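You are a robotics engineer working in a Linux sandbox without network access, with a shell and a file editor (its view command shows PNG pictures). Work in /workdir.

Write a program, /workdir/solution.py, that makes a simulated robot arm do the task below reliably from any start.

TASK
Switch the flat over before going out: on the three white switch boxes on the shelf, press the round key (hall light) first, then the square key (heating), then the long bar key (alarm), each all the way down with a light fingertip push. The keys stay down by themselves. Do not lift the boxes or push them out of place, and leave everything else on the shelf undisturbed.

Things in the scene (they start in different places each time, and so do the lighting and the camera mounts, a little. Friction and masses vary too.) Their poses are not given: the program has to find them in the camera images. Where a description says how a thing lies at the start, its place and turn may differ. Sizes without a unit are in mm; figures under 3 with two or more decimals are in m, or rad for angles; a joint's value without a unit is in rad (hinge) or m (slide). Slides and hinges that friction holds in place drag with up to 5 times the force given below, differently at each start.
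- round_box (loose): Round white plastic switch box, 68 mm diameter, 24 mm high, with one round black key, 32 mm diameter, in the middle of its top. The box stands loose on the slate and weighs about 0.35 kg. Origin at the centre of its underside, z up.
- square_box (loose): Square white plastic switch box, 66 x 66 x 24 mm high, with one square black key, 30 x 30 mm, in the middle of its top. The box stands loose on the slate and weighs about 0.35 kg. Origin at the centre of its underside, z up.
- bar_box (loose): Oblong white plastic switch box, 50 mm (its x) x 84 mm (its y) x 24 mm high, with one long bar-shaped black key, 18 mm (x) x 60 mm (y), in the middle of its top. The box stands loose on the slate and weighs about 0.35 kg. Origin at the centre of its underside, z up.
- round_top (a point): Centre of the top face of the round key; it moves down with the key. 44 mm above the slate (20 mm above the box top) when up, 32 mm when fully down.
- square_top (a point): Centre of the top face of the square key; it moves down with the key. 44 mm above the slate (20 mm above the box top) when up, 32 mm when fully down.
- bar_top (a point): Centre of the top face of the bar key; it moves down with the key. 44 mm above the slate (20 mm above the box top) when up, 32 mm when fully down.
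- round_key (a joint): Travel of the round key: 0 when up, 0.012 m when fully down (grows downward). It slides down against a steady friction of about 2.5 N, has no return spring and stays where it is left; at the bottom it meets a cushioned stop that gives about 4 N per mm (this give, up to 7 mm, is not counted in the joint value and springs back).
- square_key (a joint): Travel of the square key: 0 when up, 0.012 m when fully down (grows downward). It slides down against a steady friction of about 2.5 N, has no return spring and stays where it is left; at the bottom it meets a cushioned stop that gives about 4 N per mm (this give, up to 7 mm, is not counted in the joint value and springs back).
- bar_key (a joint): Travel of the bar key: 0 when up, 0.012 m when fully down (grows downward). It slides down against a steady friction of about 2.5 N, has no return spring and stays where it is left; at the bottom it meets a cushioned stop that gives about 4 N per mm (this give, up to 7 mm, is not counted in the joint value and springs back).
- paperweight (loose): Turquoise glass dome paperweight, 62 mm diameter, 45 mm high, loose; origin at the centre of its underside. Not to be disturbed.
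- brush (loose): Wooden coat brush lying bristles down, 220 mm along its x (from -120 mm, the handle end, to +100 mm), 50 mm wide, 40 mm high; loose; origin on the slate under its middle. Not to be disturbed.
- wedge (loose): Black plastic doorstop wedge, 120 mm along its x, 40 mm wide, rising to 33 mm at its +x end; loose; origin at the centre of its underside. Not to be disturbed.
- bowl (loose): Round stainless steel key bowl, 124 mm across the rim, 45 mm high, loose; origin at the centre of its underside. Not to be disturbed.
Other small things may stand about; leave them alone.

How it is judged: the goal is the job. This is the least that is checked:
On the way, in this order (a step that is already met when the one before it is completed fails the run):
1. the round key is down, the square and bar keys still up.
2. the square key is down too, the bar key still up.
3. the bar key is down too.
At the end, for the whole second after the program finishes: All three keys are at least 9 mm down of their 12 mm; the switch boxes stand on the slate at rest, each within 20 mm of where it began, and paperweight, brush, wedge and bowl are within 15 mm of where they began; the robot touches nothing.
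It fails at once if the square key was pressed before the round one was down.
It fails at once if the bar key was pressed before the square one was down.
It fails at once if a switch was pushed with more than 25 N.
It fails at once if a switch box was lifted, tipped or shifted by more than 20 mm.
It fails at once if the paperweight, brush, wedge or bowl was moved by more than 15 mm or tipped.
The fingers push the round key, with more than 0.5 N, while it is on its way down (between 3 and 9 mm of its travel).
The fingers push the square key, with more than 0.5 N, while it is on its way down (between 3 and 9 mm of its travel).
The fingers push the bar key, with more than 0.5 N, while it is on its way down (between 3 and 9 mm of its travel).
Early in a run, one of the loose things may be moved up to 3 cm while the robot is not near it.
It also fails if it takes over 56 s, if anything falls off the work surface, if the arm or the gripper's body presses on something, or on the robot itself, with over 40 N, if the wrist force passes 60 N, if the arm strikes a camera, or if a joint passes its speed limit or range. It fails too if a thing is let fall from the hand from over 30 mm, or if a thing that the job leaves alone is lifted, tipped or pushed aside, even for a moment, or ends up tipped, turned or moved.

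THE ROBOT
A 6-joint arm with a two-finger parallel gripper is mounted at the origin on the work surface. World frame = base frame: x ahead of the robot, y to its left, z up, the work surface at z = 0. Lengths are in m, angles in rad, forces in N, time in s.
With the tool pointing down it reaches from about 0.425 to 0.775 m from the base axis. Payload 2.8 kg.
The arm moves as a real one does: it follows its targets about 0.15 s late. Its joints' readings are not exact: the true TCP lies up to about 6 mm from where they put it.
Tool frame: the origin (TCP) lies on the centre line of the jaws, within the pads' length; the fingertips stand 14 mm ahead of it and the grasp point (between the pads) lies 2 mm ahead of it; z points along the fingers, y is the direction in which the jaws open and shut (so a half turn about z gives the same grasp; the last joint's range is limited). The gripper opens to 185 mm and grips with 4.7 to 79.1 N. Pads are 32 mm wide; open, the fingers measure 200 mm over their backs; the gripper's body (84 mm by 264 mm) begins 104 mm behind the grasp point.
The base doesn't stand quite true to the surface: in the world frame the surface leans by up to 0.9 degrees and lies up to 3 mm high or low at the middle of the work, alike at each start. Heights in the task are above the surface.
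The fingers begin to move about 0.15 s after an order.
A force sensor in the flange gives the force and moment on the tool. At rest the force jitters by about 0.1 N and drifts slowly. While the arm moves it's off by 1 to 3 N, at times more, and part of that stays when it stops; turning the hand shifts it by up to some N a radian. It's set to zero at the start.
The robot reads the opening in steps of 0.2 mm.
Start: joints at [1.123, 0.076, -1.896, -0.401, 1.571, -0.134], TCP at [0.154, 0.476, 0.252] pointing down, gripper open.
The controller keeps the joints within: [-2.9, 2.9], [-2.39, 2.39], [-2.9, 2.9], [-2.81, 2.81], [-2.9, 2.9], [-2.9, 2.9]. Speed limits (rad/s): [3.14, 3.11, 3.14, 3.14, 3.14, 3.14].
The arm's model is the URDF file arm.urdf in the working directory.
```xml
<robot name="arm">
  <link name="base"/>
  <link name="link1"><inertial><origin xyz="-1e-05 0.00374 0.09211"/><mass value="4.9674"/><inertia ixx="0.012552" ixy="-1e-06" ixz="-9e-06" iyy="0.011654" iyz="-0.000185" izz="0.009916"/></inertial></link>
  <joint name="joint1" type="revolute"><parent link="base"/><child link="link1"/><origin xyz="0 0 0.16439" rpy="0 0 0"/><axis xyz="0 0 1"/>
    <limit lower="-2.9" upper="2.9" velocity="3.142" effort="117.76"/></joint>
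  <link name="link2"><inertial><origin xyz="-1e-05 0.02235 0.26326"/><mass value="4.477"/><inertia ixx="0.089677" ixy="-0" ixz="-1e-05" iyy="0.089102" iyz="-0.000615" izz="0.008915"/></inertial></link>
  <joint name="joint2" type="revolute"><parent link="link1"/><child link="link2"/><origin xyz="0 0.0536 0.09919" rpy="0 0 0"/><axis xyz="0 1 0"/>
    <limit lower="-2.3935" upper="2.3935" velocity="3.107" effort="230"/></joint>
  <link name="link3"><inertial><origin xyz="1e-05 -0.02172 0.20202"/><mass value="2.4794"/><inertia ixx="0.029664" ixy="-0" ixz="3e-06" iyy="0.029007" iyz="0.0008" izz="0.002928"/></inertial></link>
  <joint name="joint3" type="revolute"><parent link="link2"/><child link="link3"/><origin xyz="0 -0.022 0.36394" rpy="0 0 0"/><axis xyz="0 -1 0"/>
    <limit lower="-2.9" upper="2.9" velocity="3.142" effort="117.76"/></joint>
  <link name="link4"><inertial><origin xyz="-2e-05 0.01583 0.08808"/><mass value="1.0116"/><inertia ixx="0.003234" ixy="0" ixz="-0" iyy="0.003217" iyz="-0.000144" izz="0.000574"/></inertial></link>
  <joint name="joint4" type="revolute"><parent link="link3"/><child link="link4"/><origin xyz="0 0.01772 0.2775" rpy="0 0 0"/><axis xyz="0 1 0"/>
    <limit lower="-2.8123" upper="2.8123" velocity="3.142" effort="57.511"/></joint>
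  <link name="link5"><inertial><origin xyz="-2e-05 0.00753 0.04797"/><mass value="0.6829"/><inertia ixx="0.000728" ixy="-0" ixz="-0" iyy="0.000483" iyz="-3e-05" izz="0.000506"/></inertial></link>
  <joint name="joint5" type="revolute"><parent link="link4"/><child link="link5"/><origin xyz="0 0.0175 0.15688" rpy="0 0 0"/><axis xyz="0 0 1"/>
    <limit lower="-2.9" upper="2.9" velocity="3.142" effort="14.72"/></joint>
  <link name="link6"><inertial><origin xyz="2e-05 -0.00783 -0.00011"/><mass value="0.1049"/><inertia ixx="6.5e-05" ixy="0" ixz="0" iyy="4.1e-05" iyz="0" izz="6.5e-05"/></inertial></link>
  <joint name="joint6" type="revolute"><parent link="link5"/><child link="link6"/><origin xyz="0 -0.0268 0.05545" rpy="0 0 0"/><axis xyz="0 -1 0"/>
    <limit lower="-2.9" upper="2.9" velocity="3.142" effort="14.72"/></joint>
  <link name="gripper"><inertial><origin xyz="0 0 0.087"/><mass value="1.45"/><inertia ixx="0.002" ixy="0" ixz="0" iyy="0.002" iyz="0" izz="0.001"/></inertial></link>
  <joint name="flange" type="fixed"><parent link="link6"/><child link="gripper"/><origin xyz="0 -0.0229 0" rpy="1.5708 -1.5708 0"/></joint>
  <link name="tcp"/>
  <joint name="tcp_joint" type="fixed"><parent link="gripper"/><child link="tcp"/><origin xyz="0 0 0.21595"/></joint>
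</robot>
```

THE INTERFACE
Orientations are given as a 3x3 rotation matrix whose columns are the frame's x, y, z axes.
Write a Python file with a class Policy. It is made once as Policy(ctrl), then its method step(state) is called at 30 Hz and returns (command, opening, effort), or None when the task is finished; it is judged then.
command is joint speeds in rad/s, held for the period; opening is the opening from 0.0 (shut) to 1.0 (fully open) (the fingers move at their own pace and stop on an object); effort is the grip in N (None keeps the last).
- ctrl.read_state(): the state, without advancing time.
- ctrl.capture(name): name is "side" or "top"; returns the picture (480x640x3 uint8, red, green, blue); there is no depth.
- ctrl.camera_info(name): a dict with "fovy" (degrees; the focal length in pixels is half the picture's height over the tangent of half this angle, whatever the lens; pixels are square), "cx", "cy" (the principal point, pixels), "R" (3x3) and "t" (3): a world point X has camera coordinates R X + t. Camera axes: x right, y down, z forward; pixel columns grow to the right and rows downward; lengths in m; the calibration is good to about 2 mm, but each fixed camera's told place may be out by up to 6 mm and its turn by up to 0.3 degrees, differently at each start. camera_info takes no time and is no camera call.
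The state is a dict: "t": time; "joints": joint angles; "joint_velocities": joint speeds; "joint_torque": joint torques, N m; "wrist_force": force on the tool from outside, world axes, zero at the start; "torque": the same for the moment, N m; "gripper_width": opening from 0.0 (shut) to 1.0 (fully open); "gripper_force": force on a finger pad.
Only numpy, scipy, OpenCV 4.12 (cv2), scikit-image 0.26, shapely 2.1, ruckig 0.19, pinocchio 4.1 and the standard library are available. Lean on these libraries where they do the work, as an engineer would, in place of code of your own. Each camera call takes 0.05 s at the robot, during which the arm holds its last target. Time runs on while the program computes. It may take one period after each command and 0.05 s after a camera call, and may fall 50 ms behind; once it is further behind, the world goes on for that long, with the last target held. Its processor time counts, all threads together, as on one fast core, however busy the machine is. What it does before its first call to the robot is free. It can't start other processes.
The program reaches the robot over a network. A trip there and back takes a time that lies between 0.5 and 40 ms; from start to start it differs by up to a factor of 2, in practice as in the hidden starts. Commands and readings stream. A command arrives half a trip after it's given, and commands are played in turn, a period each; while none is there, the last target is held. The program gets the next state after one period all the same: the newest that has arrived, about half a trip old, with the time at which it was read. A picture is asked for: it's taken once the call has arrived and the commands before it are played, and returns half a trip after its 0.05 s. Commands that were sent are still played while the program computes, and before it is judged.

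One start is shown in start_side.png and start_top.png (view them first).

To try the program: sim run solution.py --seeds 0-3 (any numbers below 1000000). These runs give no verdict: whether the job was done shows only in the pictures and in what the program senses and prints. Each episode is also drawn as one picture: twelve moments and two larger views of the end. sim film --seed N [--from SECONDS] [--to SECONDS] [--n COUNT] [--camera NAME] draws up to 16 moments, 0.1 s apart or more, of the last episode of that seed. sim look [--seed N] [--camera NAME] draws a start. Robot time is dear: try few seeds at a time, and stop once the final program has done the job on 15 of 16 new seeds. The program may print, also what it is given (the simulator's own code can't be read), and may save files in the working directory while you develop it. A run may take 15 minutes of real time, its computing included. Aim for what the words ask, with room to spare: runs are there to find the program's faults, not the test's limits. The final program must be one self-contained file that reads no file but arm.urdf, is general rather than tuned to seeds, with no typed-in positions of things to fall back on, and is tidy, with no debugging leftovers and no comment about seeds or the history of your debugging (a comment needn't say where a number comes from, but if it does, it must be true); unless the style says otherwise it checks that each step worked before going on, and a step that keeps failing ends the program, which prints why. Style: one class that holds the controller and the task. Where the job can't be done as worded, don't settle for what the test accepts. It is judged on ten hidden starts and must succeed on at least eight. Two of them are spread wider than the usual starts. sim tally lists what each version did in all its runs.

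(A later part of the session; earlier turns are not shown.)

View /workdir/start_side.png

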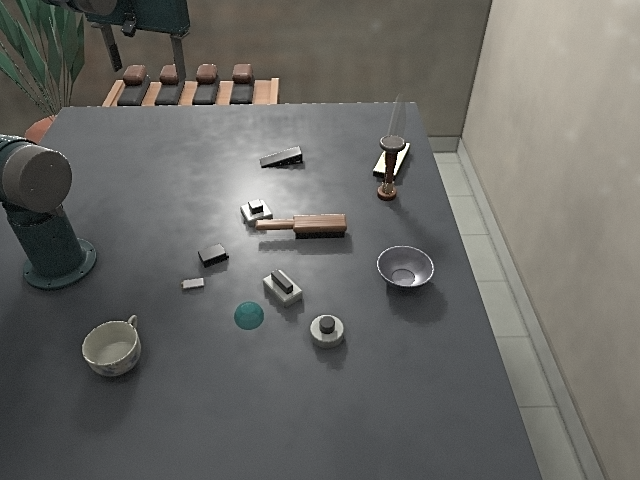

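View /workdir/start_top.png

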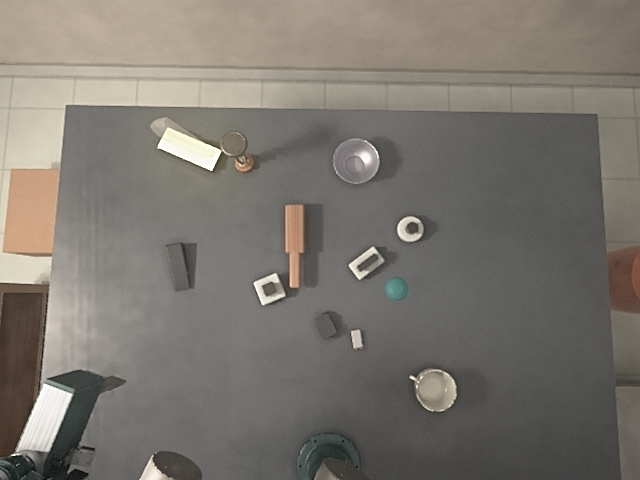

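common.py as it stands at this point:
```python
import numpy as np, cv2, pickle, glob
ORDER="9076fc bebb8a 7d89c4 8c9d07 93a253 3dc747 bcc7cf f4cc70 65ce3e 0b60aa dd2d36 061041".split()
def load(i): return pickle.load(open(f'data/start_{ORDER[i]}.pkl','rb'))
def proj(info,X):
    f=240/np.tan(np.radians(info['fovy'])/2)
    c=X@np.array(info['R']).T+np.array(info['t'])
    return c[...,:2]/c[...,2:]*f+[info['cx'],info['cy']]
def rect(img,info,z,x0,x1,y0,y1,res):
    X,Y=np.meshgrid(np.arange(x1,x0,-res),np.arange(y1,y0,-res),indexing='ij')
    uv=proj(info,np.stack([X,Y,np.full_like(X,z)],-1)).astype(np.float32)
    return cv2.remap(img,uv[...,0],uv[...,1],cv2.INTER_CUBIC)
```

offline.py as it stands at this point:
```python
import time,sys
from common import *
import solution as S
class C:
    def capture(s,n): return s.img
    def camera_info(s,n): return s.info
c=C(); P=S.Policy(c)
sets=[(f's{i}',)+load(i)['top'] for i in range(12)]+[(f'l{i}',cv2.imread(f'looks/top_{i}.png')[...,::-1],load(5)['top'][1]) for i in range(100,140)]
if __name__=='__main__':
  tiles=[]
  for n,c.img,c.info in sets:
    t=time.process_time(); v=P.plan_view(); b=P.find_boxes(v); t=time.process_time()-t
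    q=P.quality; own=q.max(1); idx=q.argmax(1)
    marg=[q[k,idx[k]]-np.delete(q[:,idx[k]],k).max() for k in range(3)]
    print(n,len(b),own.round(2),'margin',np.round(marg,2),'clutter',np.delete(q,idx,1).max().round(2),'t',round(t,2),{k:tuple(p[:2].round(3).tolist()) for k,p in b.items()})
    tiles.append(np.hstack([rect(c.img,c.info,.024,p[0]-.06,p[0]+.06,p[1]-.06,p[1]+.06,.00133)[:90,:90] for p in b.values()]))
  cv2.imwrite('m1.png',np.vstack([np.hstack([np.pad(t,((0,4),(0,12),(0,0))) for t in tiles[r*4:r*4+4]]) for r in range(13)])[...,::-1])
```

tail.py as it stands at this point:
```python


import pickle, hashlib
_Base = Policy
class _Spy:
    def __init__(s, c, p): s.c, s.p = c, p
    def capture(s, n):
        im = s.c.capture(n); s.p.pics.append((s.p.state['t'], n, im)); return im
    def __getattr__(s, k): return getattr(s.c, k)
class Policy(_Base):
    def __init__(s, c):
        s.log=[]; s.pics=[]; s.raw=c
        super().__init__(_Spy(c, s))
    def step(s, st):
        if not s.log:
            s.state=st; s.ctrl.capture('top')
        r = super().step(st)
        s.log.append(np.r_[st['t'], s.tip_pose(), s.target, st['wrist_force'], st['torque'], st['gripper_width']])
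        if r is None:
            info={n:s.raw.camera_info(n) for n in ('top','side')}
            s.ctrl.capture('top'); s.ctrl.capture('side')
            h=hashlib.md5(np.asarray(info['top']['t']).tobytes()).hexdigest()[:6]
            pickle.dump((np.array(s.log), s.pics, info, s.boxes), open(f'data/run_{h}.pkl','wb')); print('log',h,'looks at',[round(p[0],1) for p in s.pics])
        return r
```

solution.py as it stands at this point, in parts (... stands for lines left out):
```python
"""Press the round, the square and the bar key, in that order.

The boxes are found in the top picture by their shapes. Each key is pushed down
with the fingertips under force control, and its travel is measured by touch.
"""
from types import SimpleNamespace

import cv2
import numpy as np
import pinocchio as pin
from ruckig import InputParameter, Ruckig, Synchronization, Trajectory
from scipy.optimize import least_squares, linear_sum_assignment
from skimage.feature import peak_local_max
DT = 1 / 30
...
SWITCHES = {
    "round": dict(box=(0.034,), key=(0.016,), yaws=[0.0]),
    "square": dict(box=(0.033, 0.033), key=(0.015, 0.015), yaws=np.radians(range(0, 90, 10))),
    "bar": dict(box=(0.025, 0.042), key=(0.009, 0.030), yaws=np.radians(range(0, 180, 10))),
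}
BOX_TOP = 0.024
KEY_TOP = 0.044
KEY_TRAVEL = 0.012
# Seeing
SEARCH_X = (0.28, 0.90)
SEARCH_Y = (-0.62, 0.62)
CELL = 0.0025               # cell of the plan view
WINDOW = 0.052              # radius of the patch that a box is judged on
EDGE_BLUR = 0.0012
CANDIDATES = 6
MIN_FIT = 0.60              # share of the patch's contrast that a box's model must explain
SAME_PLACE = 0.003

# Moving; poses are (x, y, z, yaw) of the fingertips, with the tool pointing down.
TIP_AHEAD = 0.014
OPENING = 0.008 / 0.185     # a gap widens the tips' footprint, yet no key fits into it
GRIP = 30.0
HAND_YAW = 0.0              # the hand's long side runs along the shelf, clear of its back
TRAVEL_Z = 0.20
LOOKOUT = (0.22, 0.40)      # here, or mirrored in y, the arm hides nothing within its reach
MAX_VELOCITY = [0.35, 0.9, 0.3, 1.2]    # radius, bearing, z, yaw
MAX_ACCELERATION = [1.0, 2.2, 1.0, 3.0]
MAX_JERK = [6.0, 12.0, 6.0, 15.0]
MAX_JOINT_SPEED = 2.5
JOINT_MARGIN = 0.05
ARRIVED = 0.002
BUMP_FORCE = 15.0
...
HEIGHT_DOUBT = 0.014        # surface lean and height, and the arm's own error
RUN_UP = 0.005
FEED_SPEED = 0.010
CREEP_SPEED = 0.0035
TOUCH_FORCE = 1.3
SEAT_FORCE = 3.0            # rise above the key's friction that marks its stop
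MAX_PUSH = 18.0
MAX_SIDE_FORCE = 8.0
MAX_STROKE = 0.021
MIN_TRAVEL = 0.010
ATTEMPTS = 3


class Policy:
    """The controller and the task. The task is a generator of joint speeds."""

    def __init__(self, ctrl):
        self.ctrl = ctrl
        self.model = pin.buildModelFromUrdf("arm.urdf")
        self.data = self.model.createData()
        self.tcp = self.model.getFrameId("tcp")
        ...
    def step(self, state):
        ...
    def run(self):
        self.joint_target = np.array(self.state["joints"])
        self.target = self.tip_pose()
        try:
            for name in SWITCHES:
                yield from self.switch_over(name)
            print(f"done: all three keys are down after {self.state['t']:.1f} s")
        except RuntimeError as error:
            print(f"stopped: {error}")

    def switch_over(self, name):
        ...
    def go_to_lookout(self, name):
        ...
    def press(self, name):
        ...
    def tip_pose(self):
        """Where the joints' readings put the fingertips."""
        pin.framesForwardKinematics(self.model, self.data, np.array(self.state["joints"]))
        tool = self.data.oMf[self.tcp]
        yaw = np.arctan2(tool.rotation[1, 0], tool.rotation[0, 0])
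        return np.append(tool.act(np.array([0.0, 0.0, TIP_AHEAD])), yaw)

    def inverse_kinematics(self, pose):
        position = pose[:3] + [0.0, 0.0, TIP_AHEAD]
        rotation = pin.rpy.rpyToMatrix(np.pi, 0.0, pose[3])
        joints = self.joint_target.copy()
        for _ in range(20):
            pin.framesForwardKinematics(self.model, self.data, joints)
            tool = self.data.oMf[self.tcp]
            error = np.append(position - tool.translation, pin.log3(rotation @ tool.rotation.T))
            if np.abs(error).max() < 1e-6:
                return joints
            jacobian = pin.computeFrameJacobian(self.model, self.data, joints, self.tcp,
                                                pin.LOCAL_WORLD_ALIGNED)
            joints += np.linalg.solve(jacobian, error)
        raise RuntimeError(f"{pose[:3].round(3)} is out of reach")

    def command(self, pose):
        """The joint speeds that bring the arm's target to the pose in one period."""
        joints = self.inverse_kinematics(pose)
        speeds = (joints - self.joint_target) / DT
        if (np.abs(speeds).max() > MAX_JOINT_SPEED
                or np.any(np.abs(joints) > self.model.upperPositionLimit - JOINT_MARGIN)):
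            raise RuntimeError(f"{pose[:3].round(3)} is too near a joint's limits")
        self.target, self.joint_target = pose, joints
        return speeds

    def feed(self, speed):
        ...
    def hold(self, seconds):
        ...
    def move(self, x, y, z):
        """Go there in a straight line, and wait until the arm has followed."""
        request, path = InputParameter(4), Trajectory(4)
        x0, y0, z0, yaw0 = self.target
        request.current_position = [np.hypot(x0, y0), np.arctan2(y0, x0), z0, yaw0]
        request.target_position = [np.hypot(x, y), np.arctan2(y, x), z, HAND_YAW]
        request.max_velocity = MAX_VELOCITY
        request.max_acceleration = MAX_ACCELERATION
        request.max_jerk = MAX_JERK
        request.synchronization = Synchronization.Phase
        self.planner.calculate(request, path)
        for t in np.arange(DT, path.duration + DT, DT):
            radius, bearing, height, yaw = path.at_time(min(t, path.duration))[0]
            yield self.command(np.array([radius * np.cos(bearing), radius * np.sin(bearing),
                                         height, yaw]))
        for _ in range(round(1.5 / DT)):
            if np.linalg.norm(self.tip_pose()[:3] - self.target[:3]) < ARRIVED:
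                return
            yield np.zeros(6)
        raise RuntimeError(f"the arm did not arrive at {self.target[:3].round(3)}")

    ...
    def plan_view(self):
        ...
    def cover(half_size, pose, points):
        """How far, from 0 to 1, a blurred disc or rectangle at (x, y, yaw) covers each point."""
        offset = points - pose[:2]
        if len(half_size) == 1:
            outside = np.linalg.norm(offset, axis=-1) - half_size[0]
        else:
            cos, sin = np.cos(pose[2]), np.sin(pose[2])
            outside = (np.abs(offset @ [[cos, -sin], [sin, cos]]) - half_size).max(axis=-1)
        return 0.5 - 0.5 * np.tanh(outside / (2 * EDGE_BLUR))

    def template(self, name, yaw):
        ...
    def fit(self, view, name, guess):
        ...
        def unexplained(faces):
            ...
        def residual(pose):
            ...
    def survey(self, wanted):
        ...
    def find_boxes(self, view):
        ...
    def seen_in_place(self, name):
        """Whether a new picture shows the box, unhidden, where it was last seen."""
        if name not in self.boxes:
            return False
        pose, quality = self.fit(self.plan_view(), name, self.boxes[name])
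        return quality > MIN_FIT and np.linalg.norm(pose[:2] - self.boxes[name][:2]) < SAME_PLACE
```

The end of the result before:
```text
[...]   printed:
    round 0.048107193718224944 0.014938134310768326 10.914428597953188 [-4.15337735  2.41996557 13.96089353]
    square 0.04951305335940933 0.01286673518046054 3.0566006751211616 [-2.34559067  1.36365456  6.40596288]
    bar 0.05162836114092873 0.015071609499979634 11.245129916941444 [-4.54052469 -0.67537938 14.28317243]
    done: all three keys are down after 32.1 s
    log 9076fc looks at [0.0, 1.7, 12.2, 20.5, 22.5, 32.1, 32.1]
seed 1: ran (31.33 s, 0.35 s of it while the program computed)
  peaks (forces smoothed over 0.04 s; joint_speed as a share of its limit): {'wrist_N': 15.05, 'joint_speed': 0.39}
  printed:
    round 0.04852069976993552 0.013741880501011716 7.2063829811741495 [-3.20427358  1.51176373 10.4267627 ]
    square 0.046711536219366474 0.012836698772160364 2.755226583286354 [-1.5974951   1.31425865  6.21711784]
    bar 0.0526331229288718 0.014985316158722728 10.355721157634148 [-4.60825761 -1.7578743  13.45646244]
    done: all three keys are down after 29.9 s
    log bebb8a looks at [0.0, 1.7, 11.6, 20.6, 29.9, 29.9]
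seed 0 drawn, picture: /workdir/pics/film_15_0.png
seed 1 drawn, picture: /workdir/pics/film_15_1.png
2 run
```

```bash
cd /workdir; cat > plot.py <<'E'
import sys
from common import *
def panel(series,xr,yr,title,W=640,H=320,xs=1,ys=2):
    im=np.full((H,W,3),255,np.uint8)
    X=lambda x:(np.asarray(x)-xr[0])/(xr[1]-xr[0])*(W-1); Y=lambda y:(yr[1]-np.asarray(y))/(yr[1]-yr[0])*(H-1)
    for g in np.arange(np.ceil(xr[0]/xs)*xs,xr[1],xs): cv2.line(im,(int(X(g)),0),(int(X(g)),H),(225,)*3); cv2.putText(im,f'{g:g}',(int(X(g)),H-3),0,.35,(0,0,0))
    for g in np.arange(np.ceil(yr[0]/ys)*ys,yr[1],ys): cv2.line(im,(0,int(Y(g))),(W,int(Y(g))),(225,)*3); cv2.putText(im,f'{g:g}',(0,int(Y(g))),0,.35,(0,0,0))
    for x,y,c in series: cv2.polylines(im,[np.c_[X(x),Y(y)].astype(np.int32)],False,c,1,cv2.LINE_AA)
    cv2.putText(im,title,(30,14),0,.5,(0,0,0)); cv2.rectangle(im,(0,0),(W-1,H-1),(0,0,0)); return im
def presses(L):
    low=L[:,7]<0.0635; e=np.flatnonzero(np.diff(low.astype(int))); return list(zip(e[::2],e[1::2]))
if __name__=='__main__':
  rows=[]
  for h in sys.argv[1:]:
    L=pickle.load(open(f'data/run_{h}.pkl','rb'))[0]; r1=[];r2=[]
    for a,b in presses(L)[:3]:
        s=L[a:b+6]; F=s[:,9:12]-s[8:14,9:12].mean(0); t=s[:,0]-s[0,0]; z=s[:,3]*1000
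        r1.append(panel([(t,F[:,2],(0,0,255)),(t,F[:,0],(0,160,0)),(t,F[:,1],(255,0,0)),(t,(s[:,3]-s[:,7])*1000,(0,0,0)),(t,(s[:,1]-s[:,5])*1000,(0,200,200))],(0,t[-1]),(-6,18),h+' t: Fz red Fx green Fy blue, z lag black, x err'))
        r2.append(panel([(z,F[:,2],(0,0,255))],(25,68),(-4,18),'Fz against z',xs=2))
    rows+= [np.hstack(r1),np.hstack(r2)]
  cv2.imwrite('m1.png',np.vstack(rows))
E
python3 plot.py 9076fc bebb8a
```

View /workdir/m1.png

View /workdir/pics/film_15_1.png

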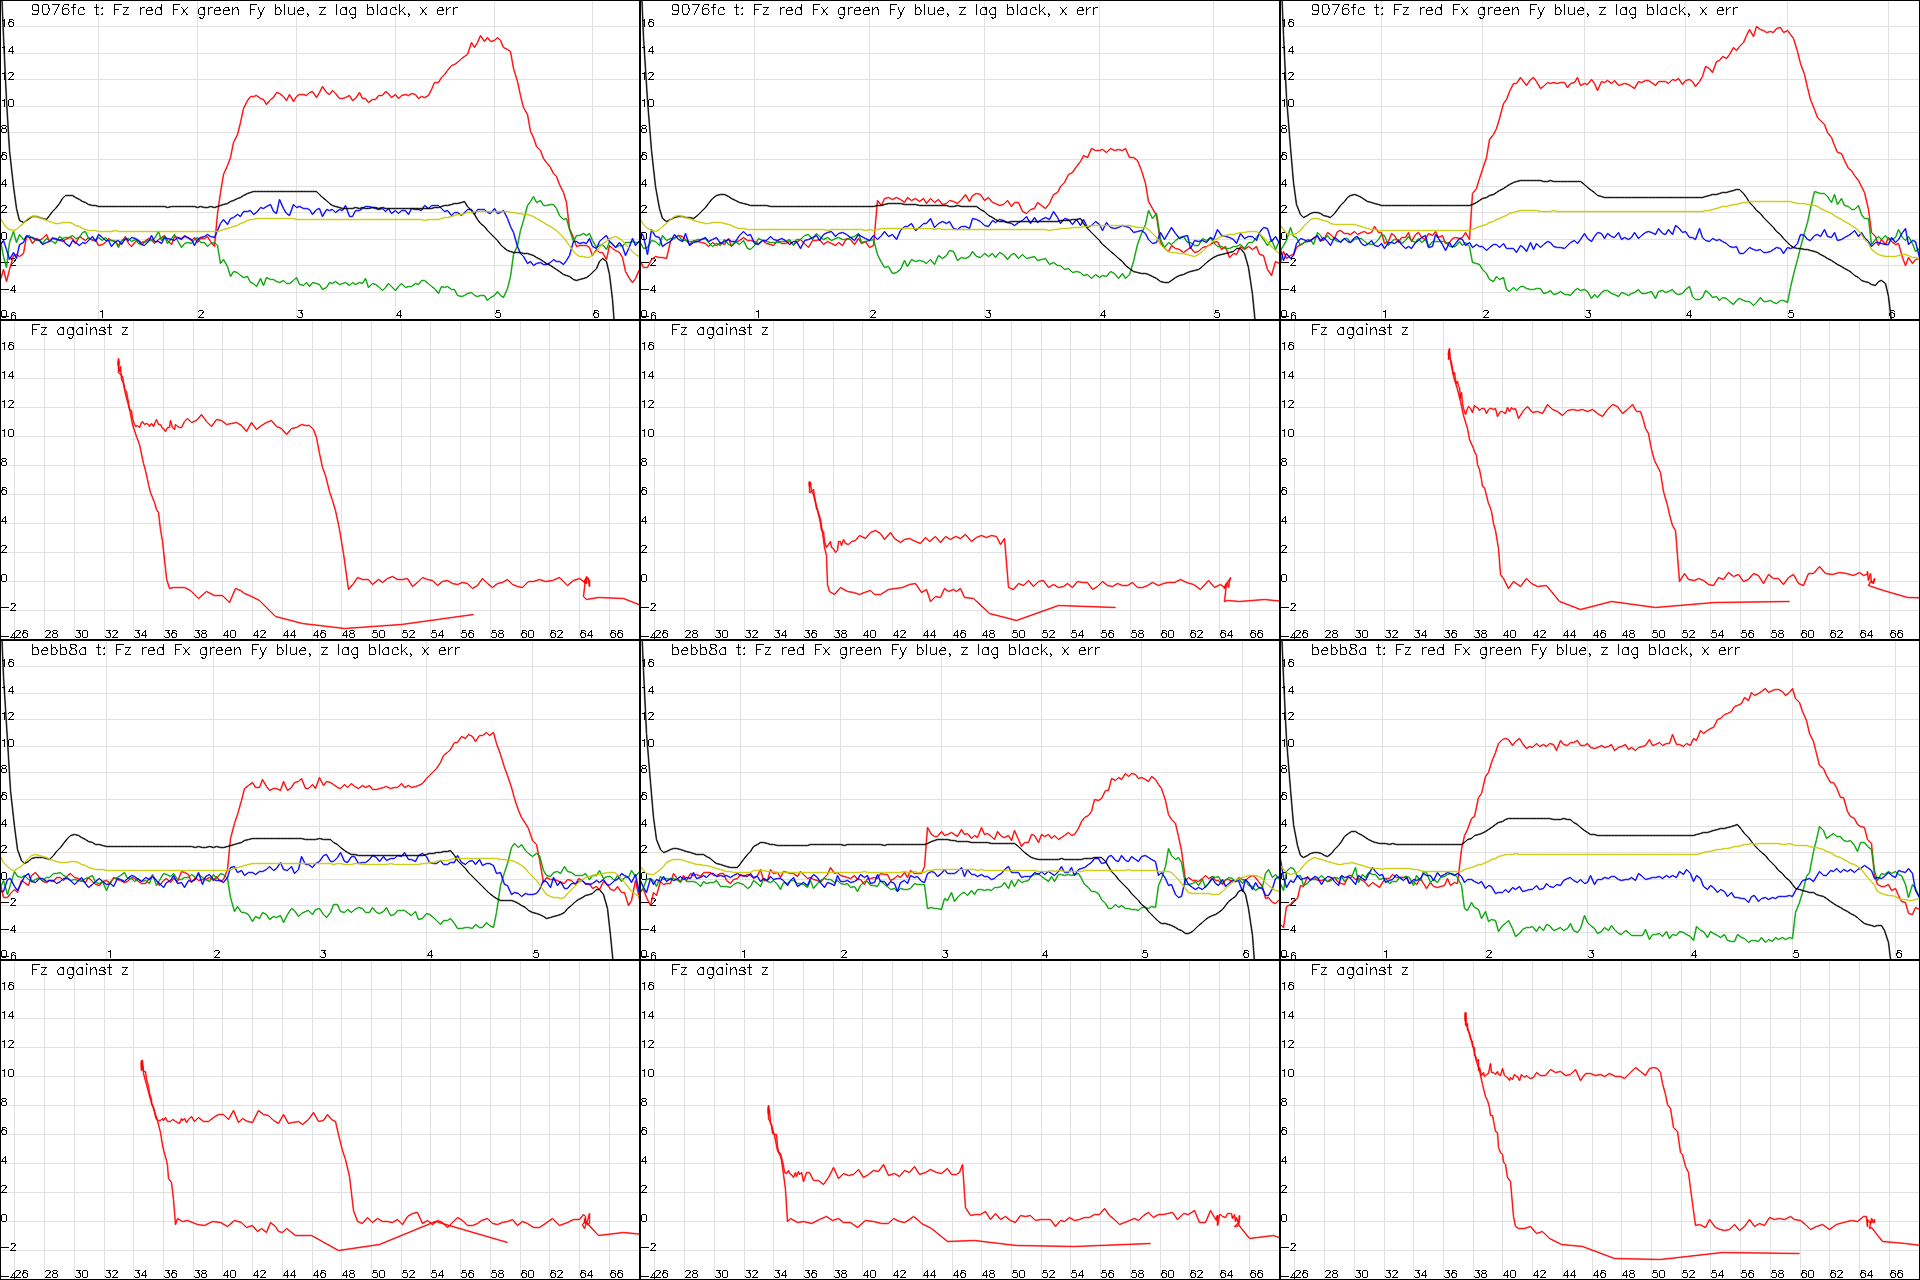

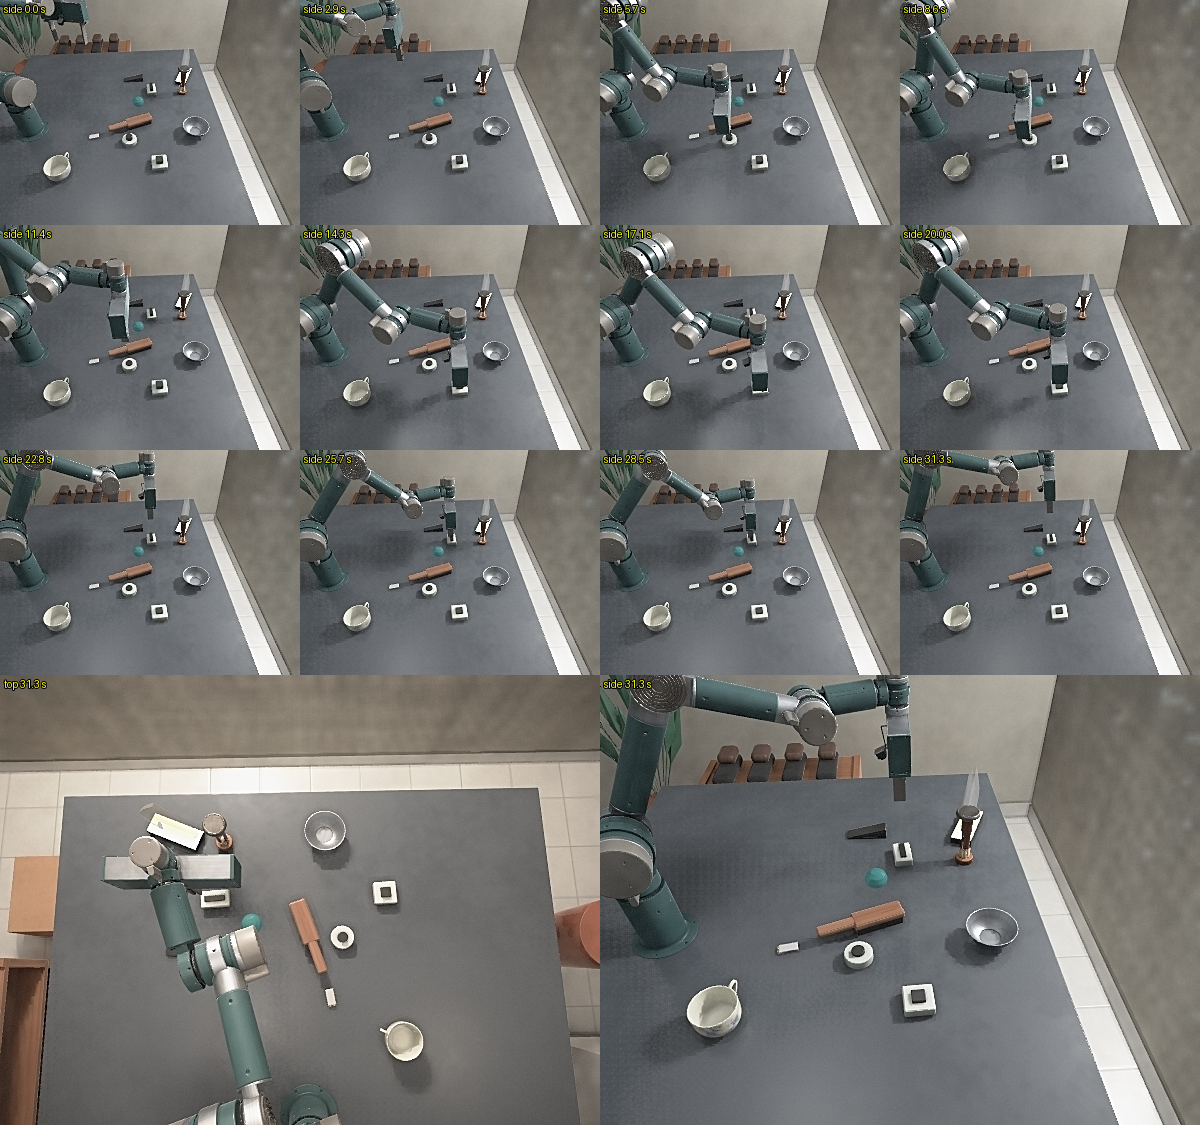

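```bash
cd /workdir; cat > an.py <<'E'
from offline import *
for h in sys.argv[1:]:
    L,pics,info,boxes=pickle.load(open(f'data/run_{h}.pkl','rb')); c.info=info['top']; first=None
    for t,n,im in pics:
        if n!='top': continue
        c.img=im; v=P.plan_view()
        if first is None: first=P.find_boxes(v)
        o=[]
        for k,p in first.items():
            q,s=P.fit(v,k,p); o.append(f'{k} d=({(q[0]-p[0])*1e3:5.1f},{(q[1]-p[1])*1e3:5.1f}) fit {s:.2f}')
        print(h,f'{t:5.1f}',' | '.join(o))
E
python3 an.py 9076fc bebb8a; python3 - <<'E'
from offline import *
import solution as S
T=[]
for n,c.img,c.info in sets:
    v=P.plan_view(); rec=[]; f=S.Policy.fit
    P.fit=lambda view,name,g:(lambda r:(rec.append((name,)+r),r)[1])(f(P,view,name,g))
    b=P.find_boxes(v)
    rest=[r for r in rec if min(np.linalg.norm(r[1][:2]-p[:2]) for p in b.values())>.02]
    r=max(rest,key=lambda r:r[2]); 
    if r[2]>.54:
        p=r[1]; t=rect(c.img,c.info,.024,p[0]-.08,p[0]+.08,p[1]-.08,p[1]+.08,.001)[:160,:160].copy(); cv2.putText(t,f'{r[0]} {r[2]:.2f}',(2,12),0,.45,(255,0,0)); T.append(t)
cv2.imwrite('m1.png',np.hstack(T[:12])[...,::-1])
E
```

View /workdir/m1.png

```text
9076fc   0.0 round d=( -0.0, -0.0) fit 0.88 | square d=( -0.0,  0.0) fit 0.88 | bar d=(  0.0, -0.0) fit 0.88
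9076fc   1.7 round d=( -0.0,  0.0) fit 0.88 | square d=( -0.0,  0.0) fit 0.88 | bar d=(  0.0,  0.0) fit 0.88
9076fc  12.2 round d=( -2.7,  3.5) fit 0.32 | square d=(  0.0,  0.1) fit 0.85 | bar d=( -0.0,  0.1) fit 0.88
9076fc  20.5 round d=( -1.2,  1.1) fit 0.93 | square d=(  5.0, -8.8) fit 0.07 | bar d=( -1.1, -0.2) fit 0.50
9076fc  22.5 round d=( -1.2,  1.1) fit 0.93 | square d=( -1.3,  0.1) fit 0.93 | bar d=(  0.0,  0.0) fit 0.88
9076fc  32.1 round d=( -1.2,  1.1) fit 0.93 | square d=( -1.3,  0.2) fit 0.93 | bar d=( -1.5, -0.8) fit 0.87
bebb8a   0.0 round d=(  0.0,  0.0) fit 0.86 | square d=(  0.0,  0.0) fit 0.87 | bar d=( -0.0,  0.0) fit 0.77
bebb8a   1.7 round d=(  0.0,  0.0) fit 0.86 | square d=( -0.0,  0.0) fit 0.87 | bar d=( -0.0,  0.0) fit 0.77
bebb8a  11.6 round d=(-25.7, 17.5) fit 0.15 | square d=(  0.1, -0.0) fit 0.79 | bar d=( -0.1,  0.1) fit 0.77
bebb8a  20.6 round d=( -1.2,  0.5) fit 0.90 | square d=( -1.4,  2.2) fit 0.57 | bar d=( -0.0,  0.1) fit 0.76
bebb8a  29.9 round d=( -1.2,  0.5) fit 0.90 | square d=( -1.5,  1.1) fit 0.87 | bar d=( -0.8, -1.1) fit 0.81
```

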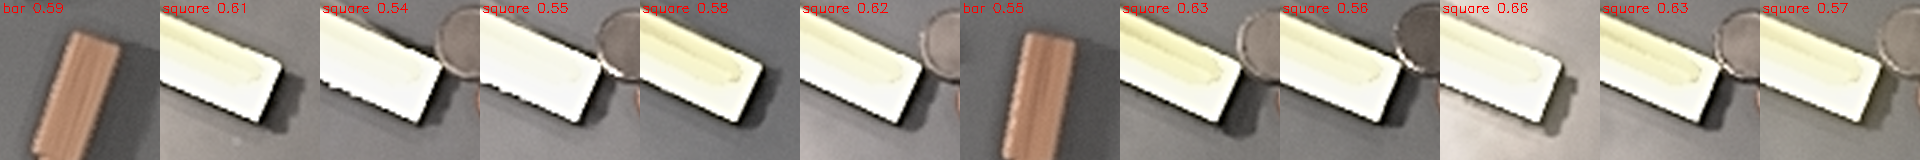

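```bash
cd /workdir; cat > solution.py <<'E'
"""Press the round, the square and the bar key, in that order.

The boxes are found in the top picture by their shapes. Each key is pushed down with the
fingertips until the wrist feels its stop, and its travel is checked by touch.
"""
from collections import deque
from types import SimpleNamespace

import cv2
import numpy as np
import pinocchio as pin
from ruckig import InputParameter, Ruckig, Synchronization, Trajectory
from scipy.optimize import least_squares, linear_sum_assignment
from skimage.feature import peak_local_max

DT = 1 / 30
ATTEMPTS = 3
LAST_LOOK_BY = 49.0         # s; any later, the closing check might overrun the time limit

# The switches in the order of pressing: radius or half sizes, and the turns to look for.
SWITCHES = {
    "round": dict(box=(0.034,), key=(0.016,), yaws=[0.0]),
    "square": dict(box=(0.033, 0.033), key=(0.015, 0.015), yaws=np.radians(range(0, 90, 10))),
    "bar": dict(box=(0.025, 0.042), key=(0.009, 0.030), yaws=np.radians(range(0, 180, 10))),
}
BOX_TOP = 0.024
KEY_TOP = 0.044
CUSHION = 4000.0            # N/m

# Seeing
SEARCH_X = (0.20, 0.88)
SEARCH_Y = (-0.66, 0.66)
SEARCH_REACH = (0.33, 0.82)
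CELL = 0.0025               # side of a cell of the plan view
WINDOW = 0.052              # radius of the patch that a box is judged on
EDGE_BLUR = 0.0012
CANDIDATES = 6
MIN_FIT = 0.60              # share of a patch's contrast that a box's model must explain
MAX_KEY_SHADE = 0.88        # brightness of a key relative to the lid round it
SAME_PLACE = 0.003
MAX_SHIFT = 0.010

# Moving. Poses are (x, y, z, yaw) of the fingertips, with the tool pointing down.
TIP_AHEAD = 0.014
OPENING = 0.008 / 0.185     # a gap widens the tips' footprint, yet no key fits into it
GRIP = 30.0
HAND_YAW = 0.0              # the hand's long side runs along the shelf, clear of its back
TRAVEL_Z = 0.20
LOOKOUT = (0.22, 0.40)      # here, or mirrored in y, the arm is out of the camera's way
MAX_VELOCITY = [0.35, 0.9, 0.3, 1.2]    # radius, bearing, z, yaw
MAX_ACCELERATION = [1.0, 2.2, 1.0, 3.0]
MAX_JERK = [6.0, 12.0, 6.0, 15.0]
MAX_JOINT_SPEED = 2.5
JOINT_MARGIN = 0.05
ARRIVED = 0.006
BUMP_FORCE = 25.0

# Pressing
HEIGHT_DOUBT = 0.016        # the surface's lean and height, and the arm's own error
HOVER_Z = KEY_TOP + HEIGHT_DOUBT + 0.004
FEED_SPEED = 0.010
CREEP_SPEED = 0.0035
CREEP_FORCE = 9.0
SLIDING = (0.004, 0.009)    # the part of the stroke in which only friction holds a key
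TOUCH_FORCE = 1.4
SEAT_FORCE = 3.0            # rise above a key's friction that marks its stop
FIRM_FORCE = 17.0           # more than any key's friction, so only the stop can bear it
RIGID_FORCE = 9.0           # excess over the cushion's force that marks a rigid thing
MAX_SIDE_FORCE = 10.0
MAX_STROKE = 0.021
MIN_TRAVEL = 0.010


class Policy:
    """The controller and the task. The task is a generator of joint speeds."""

    def __init__(self, ctrl):
        self.ctrl = ctrl
        self.model = pin.buildModelFromUrdf("arm.urdf")
        self.data = self.model.createData()
        self.tcp = self.model.getFrameId("tcp")
        self.planner = Ruckig(4)
        self.templates = {name: [self.template(name, yaw) for yaw in switch["yaws"]]
                          for name, switch in SWITCHES.items()}
        self.boxes = {}         # name -> (x, y, yaw) as last seen
        self.state = None
        self.forces = deque(maxlen=15)
        self.target = None
        self.joint_target = None
        self.task = self.run()

    def step(self, state):
        self.state = state
        self.forces.append(np.array(state["wrist_force"]))
        speeds = next(self.task, None)
        return None if speeds is None else (speeds, OPENING, GRIP)

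    # ---------------------------------------------------------------- the task

    def run(self):
        self.joint_target = np.array(self.state["joints"])
        self.target = self.tip_pose()
        try:
            places = {}
            for name in SWITCHES:
                places[name] = yield from self.switch_over(name)
            if self.state["t"] < LAST_LOOK_BY:
                yield from self.check_places(places)
            print(f"done: all three keys are down after {self.state['t']:.1f} s")
        except RuntimeError as error:
            print(f"stopped: {error}")

    def switch_over(self, name):
        """Get one key down, with a fresh look before every attempt. Returns the box's place."""
        for attempt in range(ATTEMPTS):
            if attempt > 0 or not self.seen_in_place(name):
                yield from self.survey(name)
            x, y, _ = self.boxes[name]
            yield from self.move(x, y, TRAVEL_Z)
            yield from self.move(x, y, HOVER_Z)
            down, finding = yield from self.press()
            print(f"{name} key at ({x:.3f}, {y:.3f}): {finding}")
            yield from self.move(x, y, TRAVEL_Z, guarded=False)
            if down:
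                return np.array([x, y])
        raise RuntimeError(f"the {name} key did not go down in {ATTEMPTS} attempts")

    def survey(self, name):
        """Move out of the camera's way and find the boxes, the named one among them."""
        towards = self.boxes[name][1] if name in self.boxes else 0.0
        nearer = np.copysign(1.0, self.target[1] + towards)
        for side in (nearer, -nearer):
            yield from self.move(LOOKOUT[0], side * LOOKOUT[1], TRAVEL_Z)
            found = self.find_boxes(self.plan_view())
            if name in found:
                self.boxes.update(found)
                return
        raise RuntimeError(f"the {name} box is not to be seen")

    def check_places(self, places):
        """Check that the boxes still stand where they were pressed."""
        yield from self.move(LOOKOUT[0], np.copysign(LOOKOUT[1], self.target[1]), TRAVEL_Z)
        found = self.find_boxes(self.plan_view())
        for name, place in places.items():
            if name not in found:
                raise RuntimeError(f"the keys are down, but the {name} box is not to be seen")
            shift = np.linalg.norm(found[name][:2] - place)
            print(f"{name} box: {shift * 1000:.1f} mm from where it stood")
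            if shift > MAX_SHIFT:
                raise RuntimeError(f"the keys are down, but the {name} box is out of place")

    # ---------------------------------------------------------------- pressing

    def press(self):
        """Press the key under the fingertips. Returns whether it is down, and what was felt."""
        zero = yield from self.touch()
        if zero is None:
            return False, "nothing there to touch"
        touch_z = self.tip_pose()[2]
        fault = yield from self.push(zero, touch_z)
        if fault:
            return False, fault
        peak = yield from self.release(zero, touch_z)
        travel = touch_z - self.tip_pose()[2]
        return (travel > MIN_TRAVEL or peak > FIRM_FORCE,
                f"went down {travel * 1000:.1f} mm under at most {peak:.1f} N")

    def force(self, zero):
        """The force on the tool above a zero reading, rid of single spikes."""
        return np.median(list(self.forces)[-3:], axis=0) - zero

    def touch(self):
        """Lower until the force steps up. Returns the sensor's zero then, or None."""
        for _ in range(self.forces.maxlen):
            yield np.zeros(6)
        while (z := self.tip_pose()[2]) > KEY_TOP - HEIGHT_DOUBT:
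            yield self.feed(-FEED_SPEED if z > BOX_TOP + HEIGHT_DOUBT else -CREEP_SPEED)
            zero = np.median(self.forces, axis=0)
            if self.force(zero)[2] > TOUCH_FORCE:
                return zero
        return None

    def push(self, zero, touch_z):
        """Push until the key's stop bears. Returns None, or else what is wrong."""
        friction = []
        while True:
            force, z = self.force(zero), self.tip_pose()[2]
            load, stroke = force[2], touch_z - z
            if load > RIGID_FORCE + CUSHION * stroke:
                return "touched something rigid"
            if np.linalg.norm(force[:2]) > MAX_SIDE_FORCE:
                return "the fingers were pushed aside"
            if load < TOUCH_FORCE / 3:
                return "lost touch"
            if stroke > MAX_STROKE:
                return "felt no stop"
            if SLIDING[0] < stroke < SLIDING[1]:
                friction.append(load)
            slid_home = stroke - load / CUSHION > MIN_TRAVEL
            if load > FIRM_FORCE or (slid_home and load > np.median(friction) + SEAT_FORCE):
                return None
            wary = stroke > SLIDING[1] or load > CREEP_FORCE or z < BOX_TOP + HEIGHT_DOUBT
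            yield self.feed(-CREEP_SPEED if wary else -FEED_SPEED)

    def release(self, zero, touch_z):
        """Rise until the fingertips leave the key. Returns the highest force on the way."""
        peak = 0.0
        while (load := self.force(zero)[2]) > TOUCH_FORCE and self.target[2] < touch_z + 0.005:
            peak = max(peak, load)
            yield self.feed(FEED_SPEED)
        return peak

    # ------------------------------------------------------------------ moving

    def tip_pose(self):
        """Where the joints' readings put the fingertips."""
        pin.framesForwardKinematics(self.model, self.data, np.array(self.state["joints"]))
        tool = self.data.oMf[self.tcp]
        yaw = np.arctan2(tool.rotation[1, 0], tool.rotation[0, 0])
        return np.append(tool.act(np.array([0.0, 0.0, TIP_AHEAD])), yaw)

    def inverse_kinematics(self, pose):
        position = pose[:3] + [0.0, 0.0, TIP_AHEAD]
        rotation = pin.rpy.rpyToMatrix(np.pi, 0.0, pose[3])
        joints = self.joint_target.copy()
        for _ in range(20):
            pin.framesForwardKinematics(self.model, self.data, joints)
            tool = self.data.oMf[self.tcp]
            error = np.append(position - tool.translation, pin.log3(rotation @ tool.rotation.T))
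            if np.abs(error).max() < 1e-6:
                return joints
            jacobian = pin.computeFrameJacobian(self.model, self.data, joints, self.tcp,
                                                pin.LOCAL_WORLD_ALIGNED)
            joints += np.linalg.solve(jacobian, error)
        raise RuntimeError(f"{pose[:3].round(3)} is out of reach")

    def command(self, pose):
        """The joint speeds that bring the arm's target to the pose in one period."""
        joints = self.inverse_kinematics(pose)
        speeds = (joints - self.joint_target) / DT
        if (np.abs(speeds).max() > MAX_JOINT_SPEED
                or np.any(np.abs(joints) > self.model.upperPositionLimit - JOINT_MARGIN)):
            raise RuntimeError(f"{pose[:3].round(3)} is too near a joint's limits")
        self.target, self.joint_target = pose, joints
        return speeds

    def feed(self, speed):
        """One period of vertical motion."""
        return self.command(self.target + [0.0, 0.0, speed * DT, 0.0])

    def move(self, x, y, z, guarded=True):
        """Swing round the base to that point, and wait until the arm has followed."""
        x0, y0, z0, yaw0 = self.target
        request, path = InputParameter(4), Trajectory(4)
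        request.current_position = [np.hypot(x0, y0), np.arctan2(y0, x0), z0, yaw0]
        request.target_position = [np.hypot(x, y), np.arctan2(y, x), z, HAND_YAW]
        request.max_velocity = MAX_VELOCITY
        request.max_acceleration = MAX_ACCELERATION
        request.max_jerk = MAX_JERK
        request.synchronization = Synchronization.Phase
        self.planner.calculate(request, path)
        zero = self.forces[-1]
        for t in np.arange(DT, path.duration + 1.5, DT):
            radius, bearing, height, yaw = path.at_time(min(t, path.duration))[0]
            yield self.command(np.array([radius * np.cos(bearing), radius * np.sin(bearing),
                                         height, yaw]))
            if guarded and np.linalg.norm(self.force(zero)) > BUMP_FORCE:
                raise RuntimeError(f"the hand met something at {self.tip_pose()[:3].round(3)}")
            if t >= path.duration and np.linalg.norm(self.tip_pose()[:3] - [x, y, z]) < ARRIVED:
                return
        raise RuntimeError(f"the arm did not arrive at {self.target[:3].round(3)}")

    # ------------------------------------------------------------------ seeing

    def plan_view(self):
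        """The top picture, redrawn to scale on the plane of the boxes' lids."""
        whiteness = self.ctrl.capture("top").min(axis=2).astype(np.float32)
        info = self.ctrl.camera_info("top")
        rotation, shift = np.array(info["R"]), np.array(info["t"])
        focal = whiteness.shape[0] / 2 / np.tan(np.radians(info["fovy"]) / 2)
        points = np.stack(np.meshgrid(np.arange(*SEARCH_X, CELL), np.arange(*SEARCH_Y, CELL),
                                      indexing="ij"), axis=-1)
        rays = points @ rotation[:, :2].T + BOX_TOP * rotation[:, 2] + shift
        pixels = focal * rays[..., :2] / rays[..., 2:] + [info["cx"], info["cy"]]
        image = cv2.remap(whiteness, pixels.astype(np.float32), None, cv2.INTER_LINEAR,
                          borderMode=cv2.BORDER_REPLICATE)
        return SimpleNamespace(image=image, points=points, camera=-rotation.T @ shift)

    @staticmethod
    def cover(half_size, pose, points):
        """How far, from 0 to 1, a blurred disc or rectangle at (x, y, yaw) covers each point."""
        offset = points - pose[:2]
        if len(half_size) == 1:
            outside = np.linalg.norm(offset, axis=-1) - half_size[0]
        else:
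            cos, sin = np.cos(pose[2]), np.sin(pose[2])
            outside = (np.abs(offset @ [[cos, -sin], [sin, cos]]) - half_size).max(axis=-1)
        return 0.5 - 0.5 * np.tanh(outside / (2 * EDGE_BLUR))

    def template(self, name, yaw):
        """The white lid of a box round its key, seen from straight above."""
        cells = round(WINDOW / CELL)
        axis = np.arange(-cells, cells + 1) * CELL
        points = np.stack(np.meshgrid(axis, axis, indexing="ij"), axis=-1)
        pose, switch = np.array([0.0, 0.0, yaw]), SWITCHES[name]
        lid = self.cover(switch["box"], pose, points) - self.cover(switch["key"], pose, points)
        return lid.astype(np.float32)

    def fit(self, view, name, guess):
        """Fit a box's model, with its walls and raised key in perspective, to the view.

        Returns the pose and the share of the patch's contrast that it explains, which counts
        as none unless the key is dark.
        """
        switch = SWITCHES[name]
        patch = np.linalg.norm(view.points - guess[:2], axis=-1) < WINDOW
        points, shades = view.points[patch], view.image[patch]
        slate = np.column_stack([np.ones(len(points)), points - guess[:2]])
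        parallax = (view.camera[:2] - points) / (view.camera[2] - BOX_TOP)
        heights = np.array([0.0, BOX_TOP, KEY_TOP]) - BOX_TOP
        levels = points + heights[:, None, None] * parallax

        def faces(pose):
            foot, top = self.cover(switch["box"], pose, levels[:2])
            key = self.cover(switch["key"], pose, levels[1:]).max(axis=0)
            return np.maximum(foot - top, 0.0), top * (1 - key), key

        def unexplained(*masks):
            basis = np.column_stack([slate, *masks])
            return shades - basis @ np.linalg.lstsq(basis, shades, rcond=None)[0]

        result = least_squares(lambda pose: unexplained(*faces(pose)[:2]), guess,
                               x_scale=[0.001, 0.001, 0.03], ftol=1e-3, max_nfev=12)
        _, lid, key = faces(result.x)
        if (shades @ key) * lid.sum() >= MAX_KEY_SHADE * (shades @ lid) * key.sum():
            return result.x, 0.0
        return result.x, 1 - np.sum(result.fun ** 2) / np.sum(unexplained() ** 2)

    def find_boxes(self, view):
        """The poses of the boxes that can be seen and told apart, by name."""
        scores = {name: np.array([cv2.matchTemplate(view.image, template, cv2.TM_CCOEFF_NORMED)
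                                  for template in templates])
                  for name, templates in self.templates.items()}
        cells = round(WINDOW / CELL)
        centres = view.points[cells:-cells, cells:-cells]
        reach = np.linalg.norm(centres, axis=-1)
        best = np.concatenate(list(scores.values())).max(axis=0)
        best[(reach < SEARCH_REACH[0]) | (reach > SEARCH_REACH[1])] = 0.0
        peaks = peak_local_max(best, min_distance=cells // 2, num_peaks=CANDIDATES,
                               exclude_border=False)
        fits = []
        for name, switch in SWITCHES.items():
            guesses = [np.append(centres[row, column],
                                 switch["yaws"][scores[name][:, row, column].argmax()])
                       for row, column in peaks]
            fits.append([self.fit(view, name, guess) for guess in guesses])
        quality = np.array([[share for _, share in row] for row in fits])
        names = list(SWITCHES)
        return {names[kind]: fits[kind][peak][0]
                for kind, peak in zip(*linear_sum_assignment(quality, maximize=True))
                if quality[kind, peak] > MIN_FIT and quality[:, peak].argmax() == kind}

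    def seen_in_place(self, name):
        """Whether a new picture shows the box, unhidden, where it was last seen."""
        if name not in self.boxes:
            return False
        pose, quality = self.fit(self.plan_view(), name, self.boxes[name])
        return quality > MIN_FIT and np.linalg.norm(pose[:2] - self.boxes[name][:2]) < SAME_PLACE
E
cat > stress.py <<'E'
from offline import *
import solution as S
f=S.Policy.fit; rec=[]
P.fit=lambda view,name,g:(lambda r:(rec.append((name,)+r),r)[1])(f(P,view,name,g))
rng=np.random.default_rng(0); own=[];cl=[];res={}
for n,img,c.info in sets:
    c.img=img; rec.clear(); b=P.find_boxes(P.plan_view()); assert len(b)==3,n
    own+=[max(r[2] for r in rec if r[0]==k) for k in b]
    cl.append(max([r[2] for r in rec if min(np.linalg.norm(r[1][:2]-p[:2]) for p in b.values())>.02]+[0]))
    k=rng.choice(list(b)); uv=proj(c.info,np.r_[b[k][:2],.024])+rng.normal(0,15,2)
    V,U=np.mgrid[:480,:640]; G=np.exp(-((U-uv[0])**2+(V-uv[1])**2)/2/50**2)[...,None]
    tex=1+.12*cv2.GaussianBlur(rng.normal(0,1,(480,640)),(0,0),4)[...,None]*14
    sh=cv2.GaussianBlur(((U-uv[0])*.6+(V-uv[1])*.8>0).astype(float),(0,0),3)[...,None]
    for tag,im in dict(glare80=img+80*G*tex,glare125=img+125*G*tex,dim=img*.4+rng.normal(0,3,img.shape),bright=img*1.7,shadow=img*(1-.45*sh),blur=cv2.GaussianBlur(img,(0,0),1.2)).items():
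        c.img=np.clip(im,0,255).astype(np.uint8); b2=P.find_boxes(P.plan_view())
        e=[np.linalg.norm(b2[k][:2]-b[k][:2]) for k in b2]
        res.setdefault(tag,[]).append((3-len(b2),max(e)))
print('true min',np.sort(own)[:4].round(2),'clutter max',np.sort(cl)[-4:].round(2))
for k,v in res.items(): v=np.array(v); print(k,'missed',v[:,0].sum(),'max err mm',(v[:,1].max()*1e3).round(1))
E
OMP_NUM_THREADS=1 python3 stress.py; cat solution.py tail.py > dev.py; sim run dev.py --seeds 2-5
```

```text
true min [0.75 0.77 0.77 0.77] clutter max [0.34 0.38 0.49 0.55]
glare80 missed 0.0 max err mm 1.1
glare125 missed 12.0 max err mm 2.4
dim missed 0.0 max err mm 0.3
bright missed 7.0 max err mm 2.5
shadow missed 0.0 max err mm 0.9
blur missed 0.0 max err mm 1.1
seed 2: ran (30.98 s, 0.61 s of it while the program computed)
  peaks (forces smoothed over 0.04 s; joint_speed as a share of its limit): {'wrist_N': 15.06, 'joint_speed': 0.35}
  printed:
    round key at (0.591, 0.259): went down 11.4 mm under at most 8.6 N
    square key at (0.570, 0.100): went down 11.5 mm under at most 14.1 N
    bar key at (0.498, -0.186): went down 11.5 mm under at most 6.5 N
    round box: 1.8 mm from where it stood
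    square box: 1.0 mm from where it stood
    bar box: 1.1 mm from where it stood
    done: all three keys are down after 29.2 s
    log 7d89c4 looks at [0.0, 1.7, 9.9, 19.7, 29.2, 29.2, 29.2]
seed 3: ran (34.45 s, 0.8 s of it while the program computed)
  peaks (forces smoothed over 0.04 s; joint_speed as a share of its limit): {'wrist_N': 14.16, 'joint_speed': 0.36}
  printed:
    round key at (0.519, -0.075): went down 11.5 mm under at most 12.2 N
    square key at (0.600, -0.219): went down 11.3 mm under at most 13.6 N
    bar key at (0.447, 0.286): went down 11.4 mm under at most 9.9 N
    round box: 1.3 mm from where it stood
    square box: 1.4 mm from where it stood
    bar box: 2.0 mm from where it stood
    done: all three keys are down after 32.8 s
    log 8c9d07 looks at [0.0, 1.7, 11.3, 13.0, 23.6, 32.8, 32.8, 32.8]
seed 4: ran (34.47 s, 0.63 s of it while the program computed)
  peaks (forces smoothed over 0.04 s; joint_speed as a share of its limit): {'wrist_N': 17.1, 'joint_speed': 0.32}
  printed:
    round key at (0.555, 0.161): went down 11.4 mm under at most 13.1 N
    square key at (0.601, -0.080): went down 11.5 mm under at most 11.0 N
    bar key at (0.569, -0.304): went down 11.4 mm under at most 16.4 N
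    round box: 1.1 mm from where it stood
    square box: 1.3 mm from where it stood
    bar box: 1.9 mm from where it stood
    done: all three keys are down after 32.7 s
    log 93a253 looks at [0.0, 1.7, 11.8, 20.4, 32.7, 32.7, 32.7]
seed 5: ran (31.77 s, 0.7 s of it while the program computed)
  peaks (forces smoothed over 0.04 s; joint_speed as a share of its limit): {'wrist_N': 13.94, 'joint_speed': 0.49}
  printed:
    round key at (0.444, -0.142): went down 11.4 mm under at most 10.3 N
    square key at (0.527, 0.171): went down 11.5 mm under at most 14.1 N
    bar key at (0.415, 0.067): went down 11.4 mm under at most 7.9 N
    round box: 1.6 mm from where it stood
    square box: 1.5 mm from where it stood
    bar box: 1.2 mm from where it stood
    done: all three keys are down after 30.0 s
    log 3dc747 looks at [0.0, 1.7, 11.3, 21.1, 30.0, 30.0, 30.0]
seed 2 drawn, picture: /workdir/pics/film_19_2.png
seed 3 drawn, picture: /workdir/pics/film_19_3.png
seed 4 drawn, picture: /workdir/pics/film_19_4.png
seed 5 drawn, picture: /workdir/pics/film_19_5.png
4 run
```

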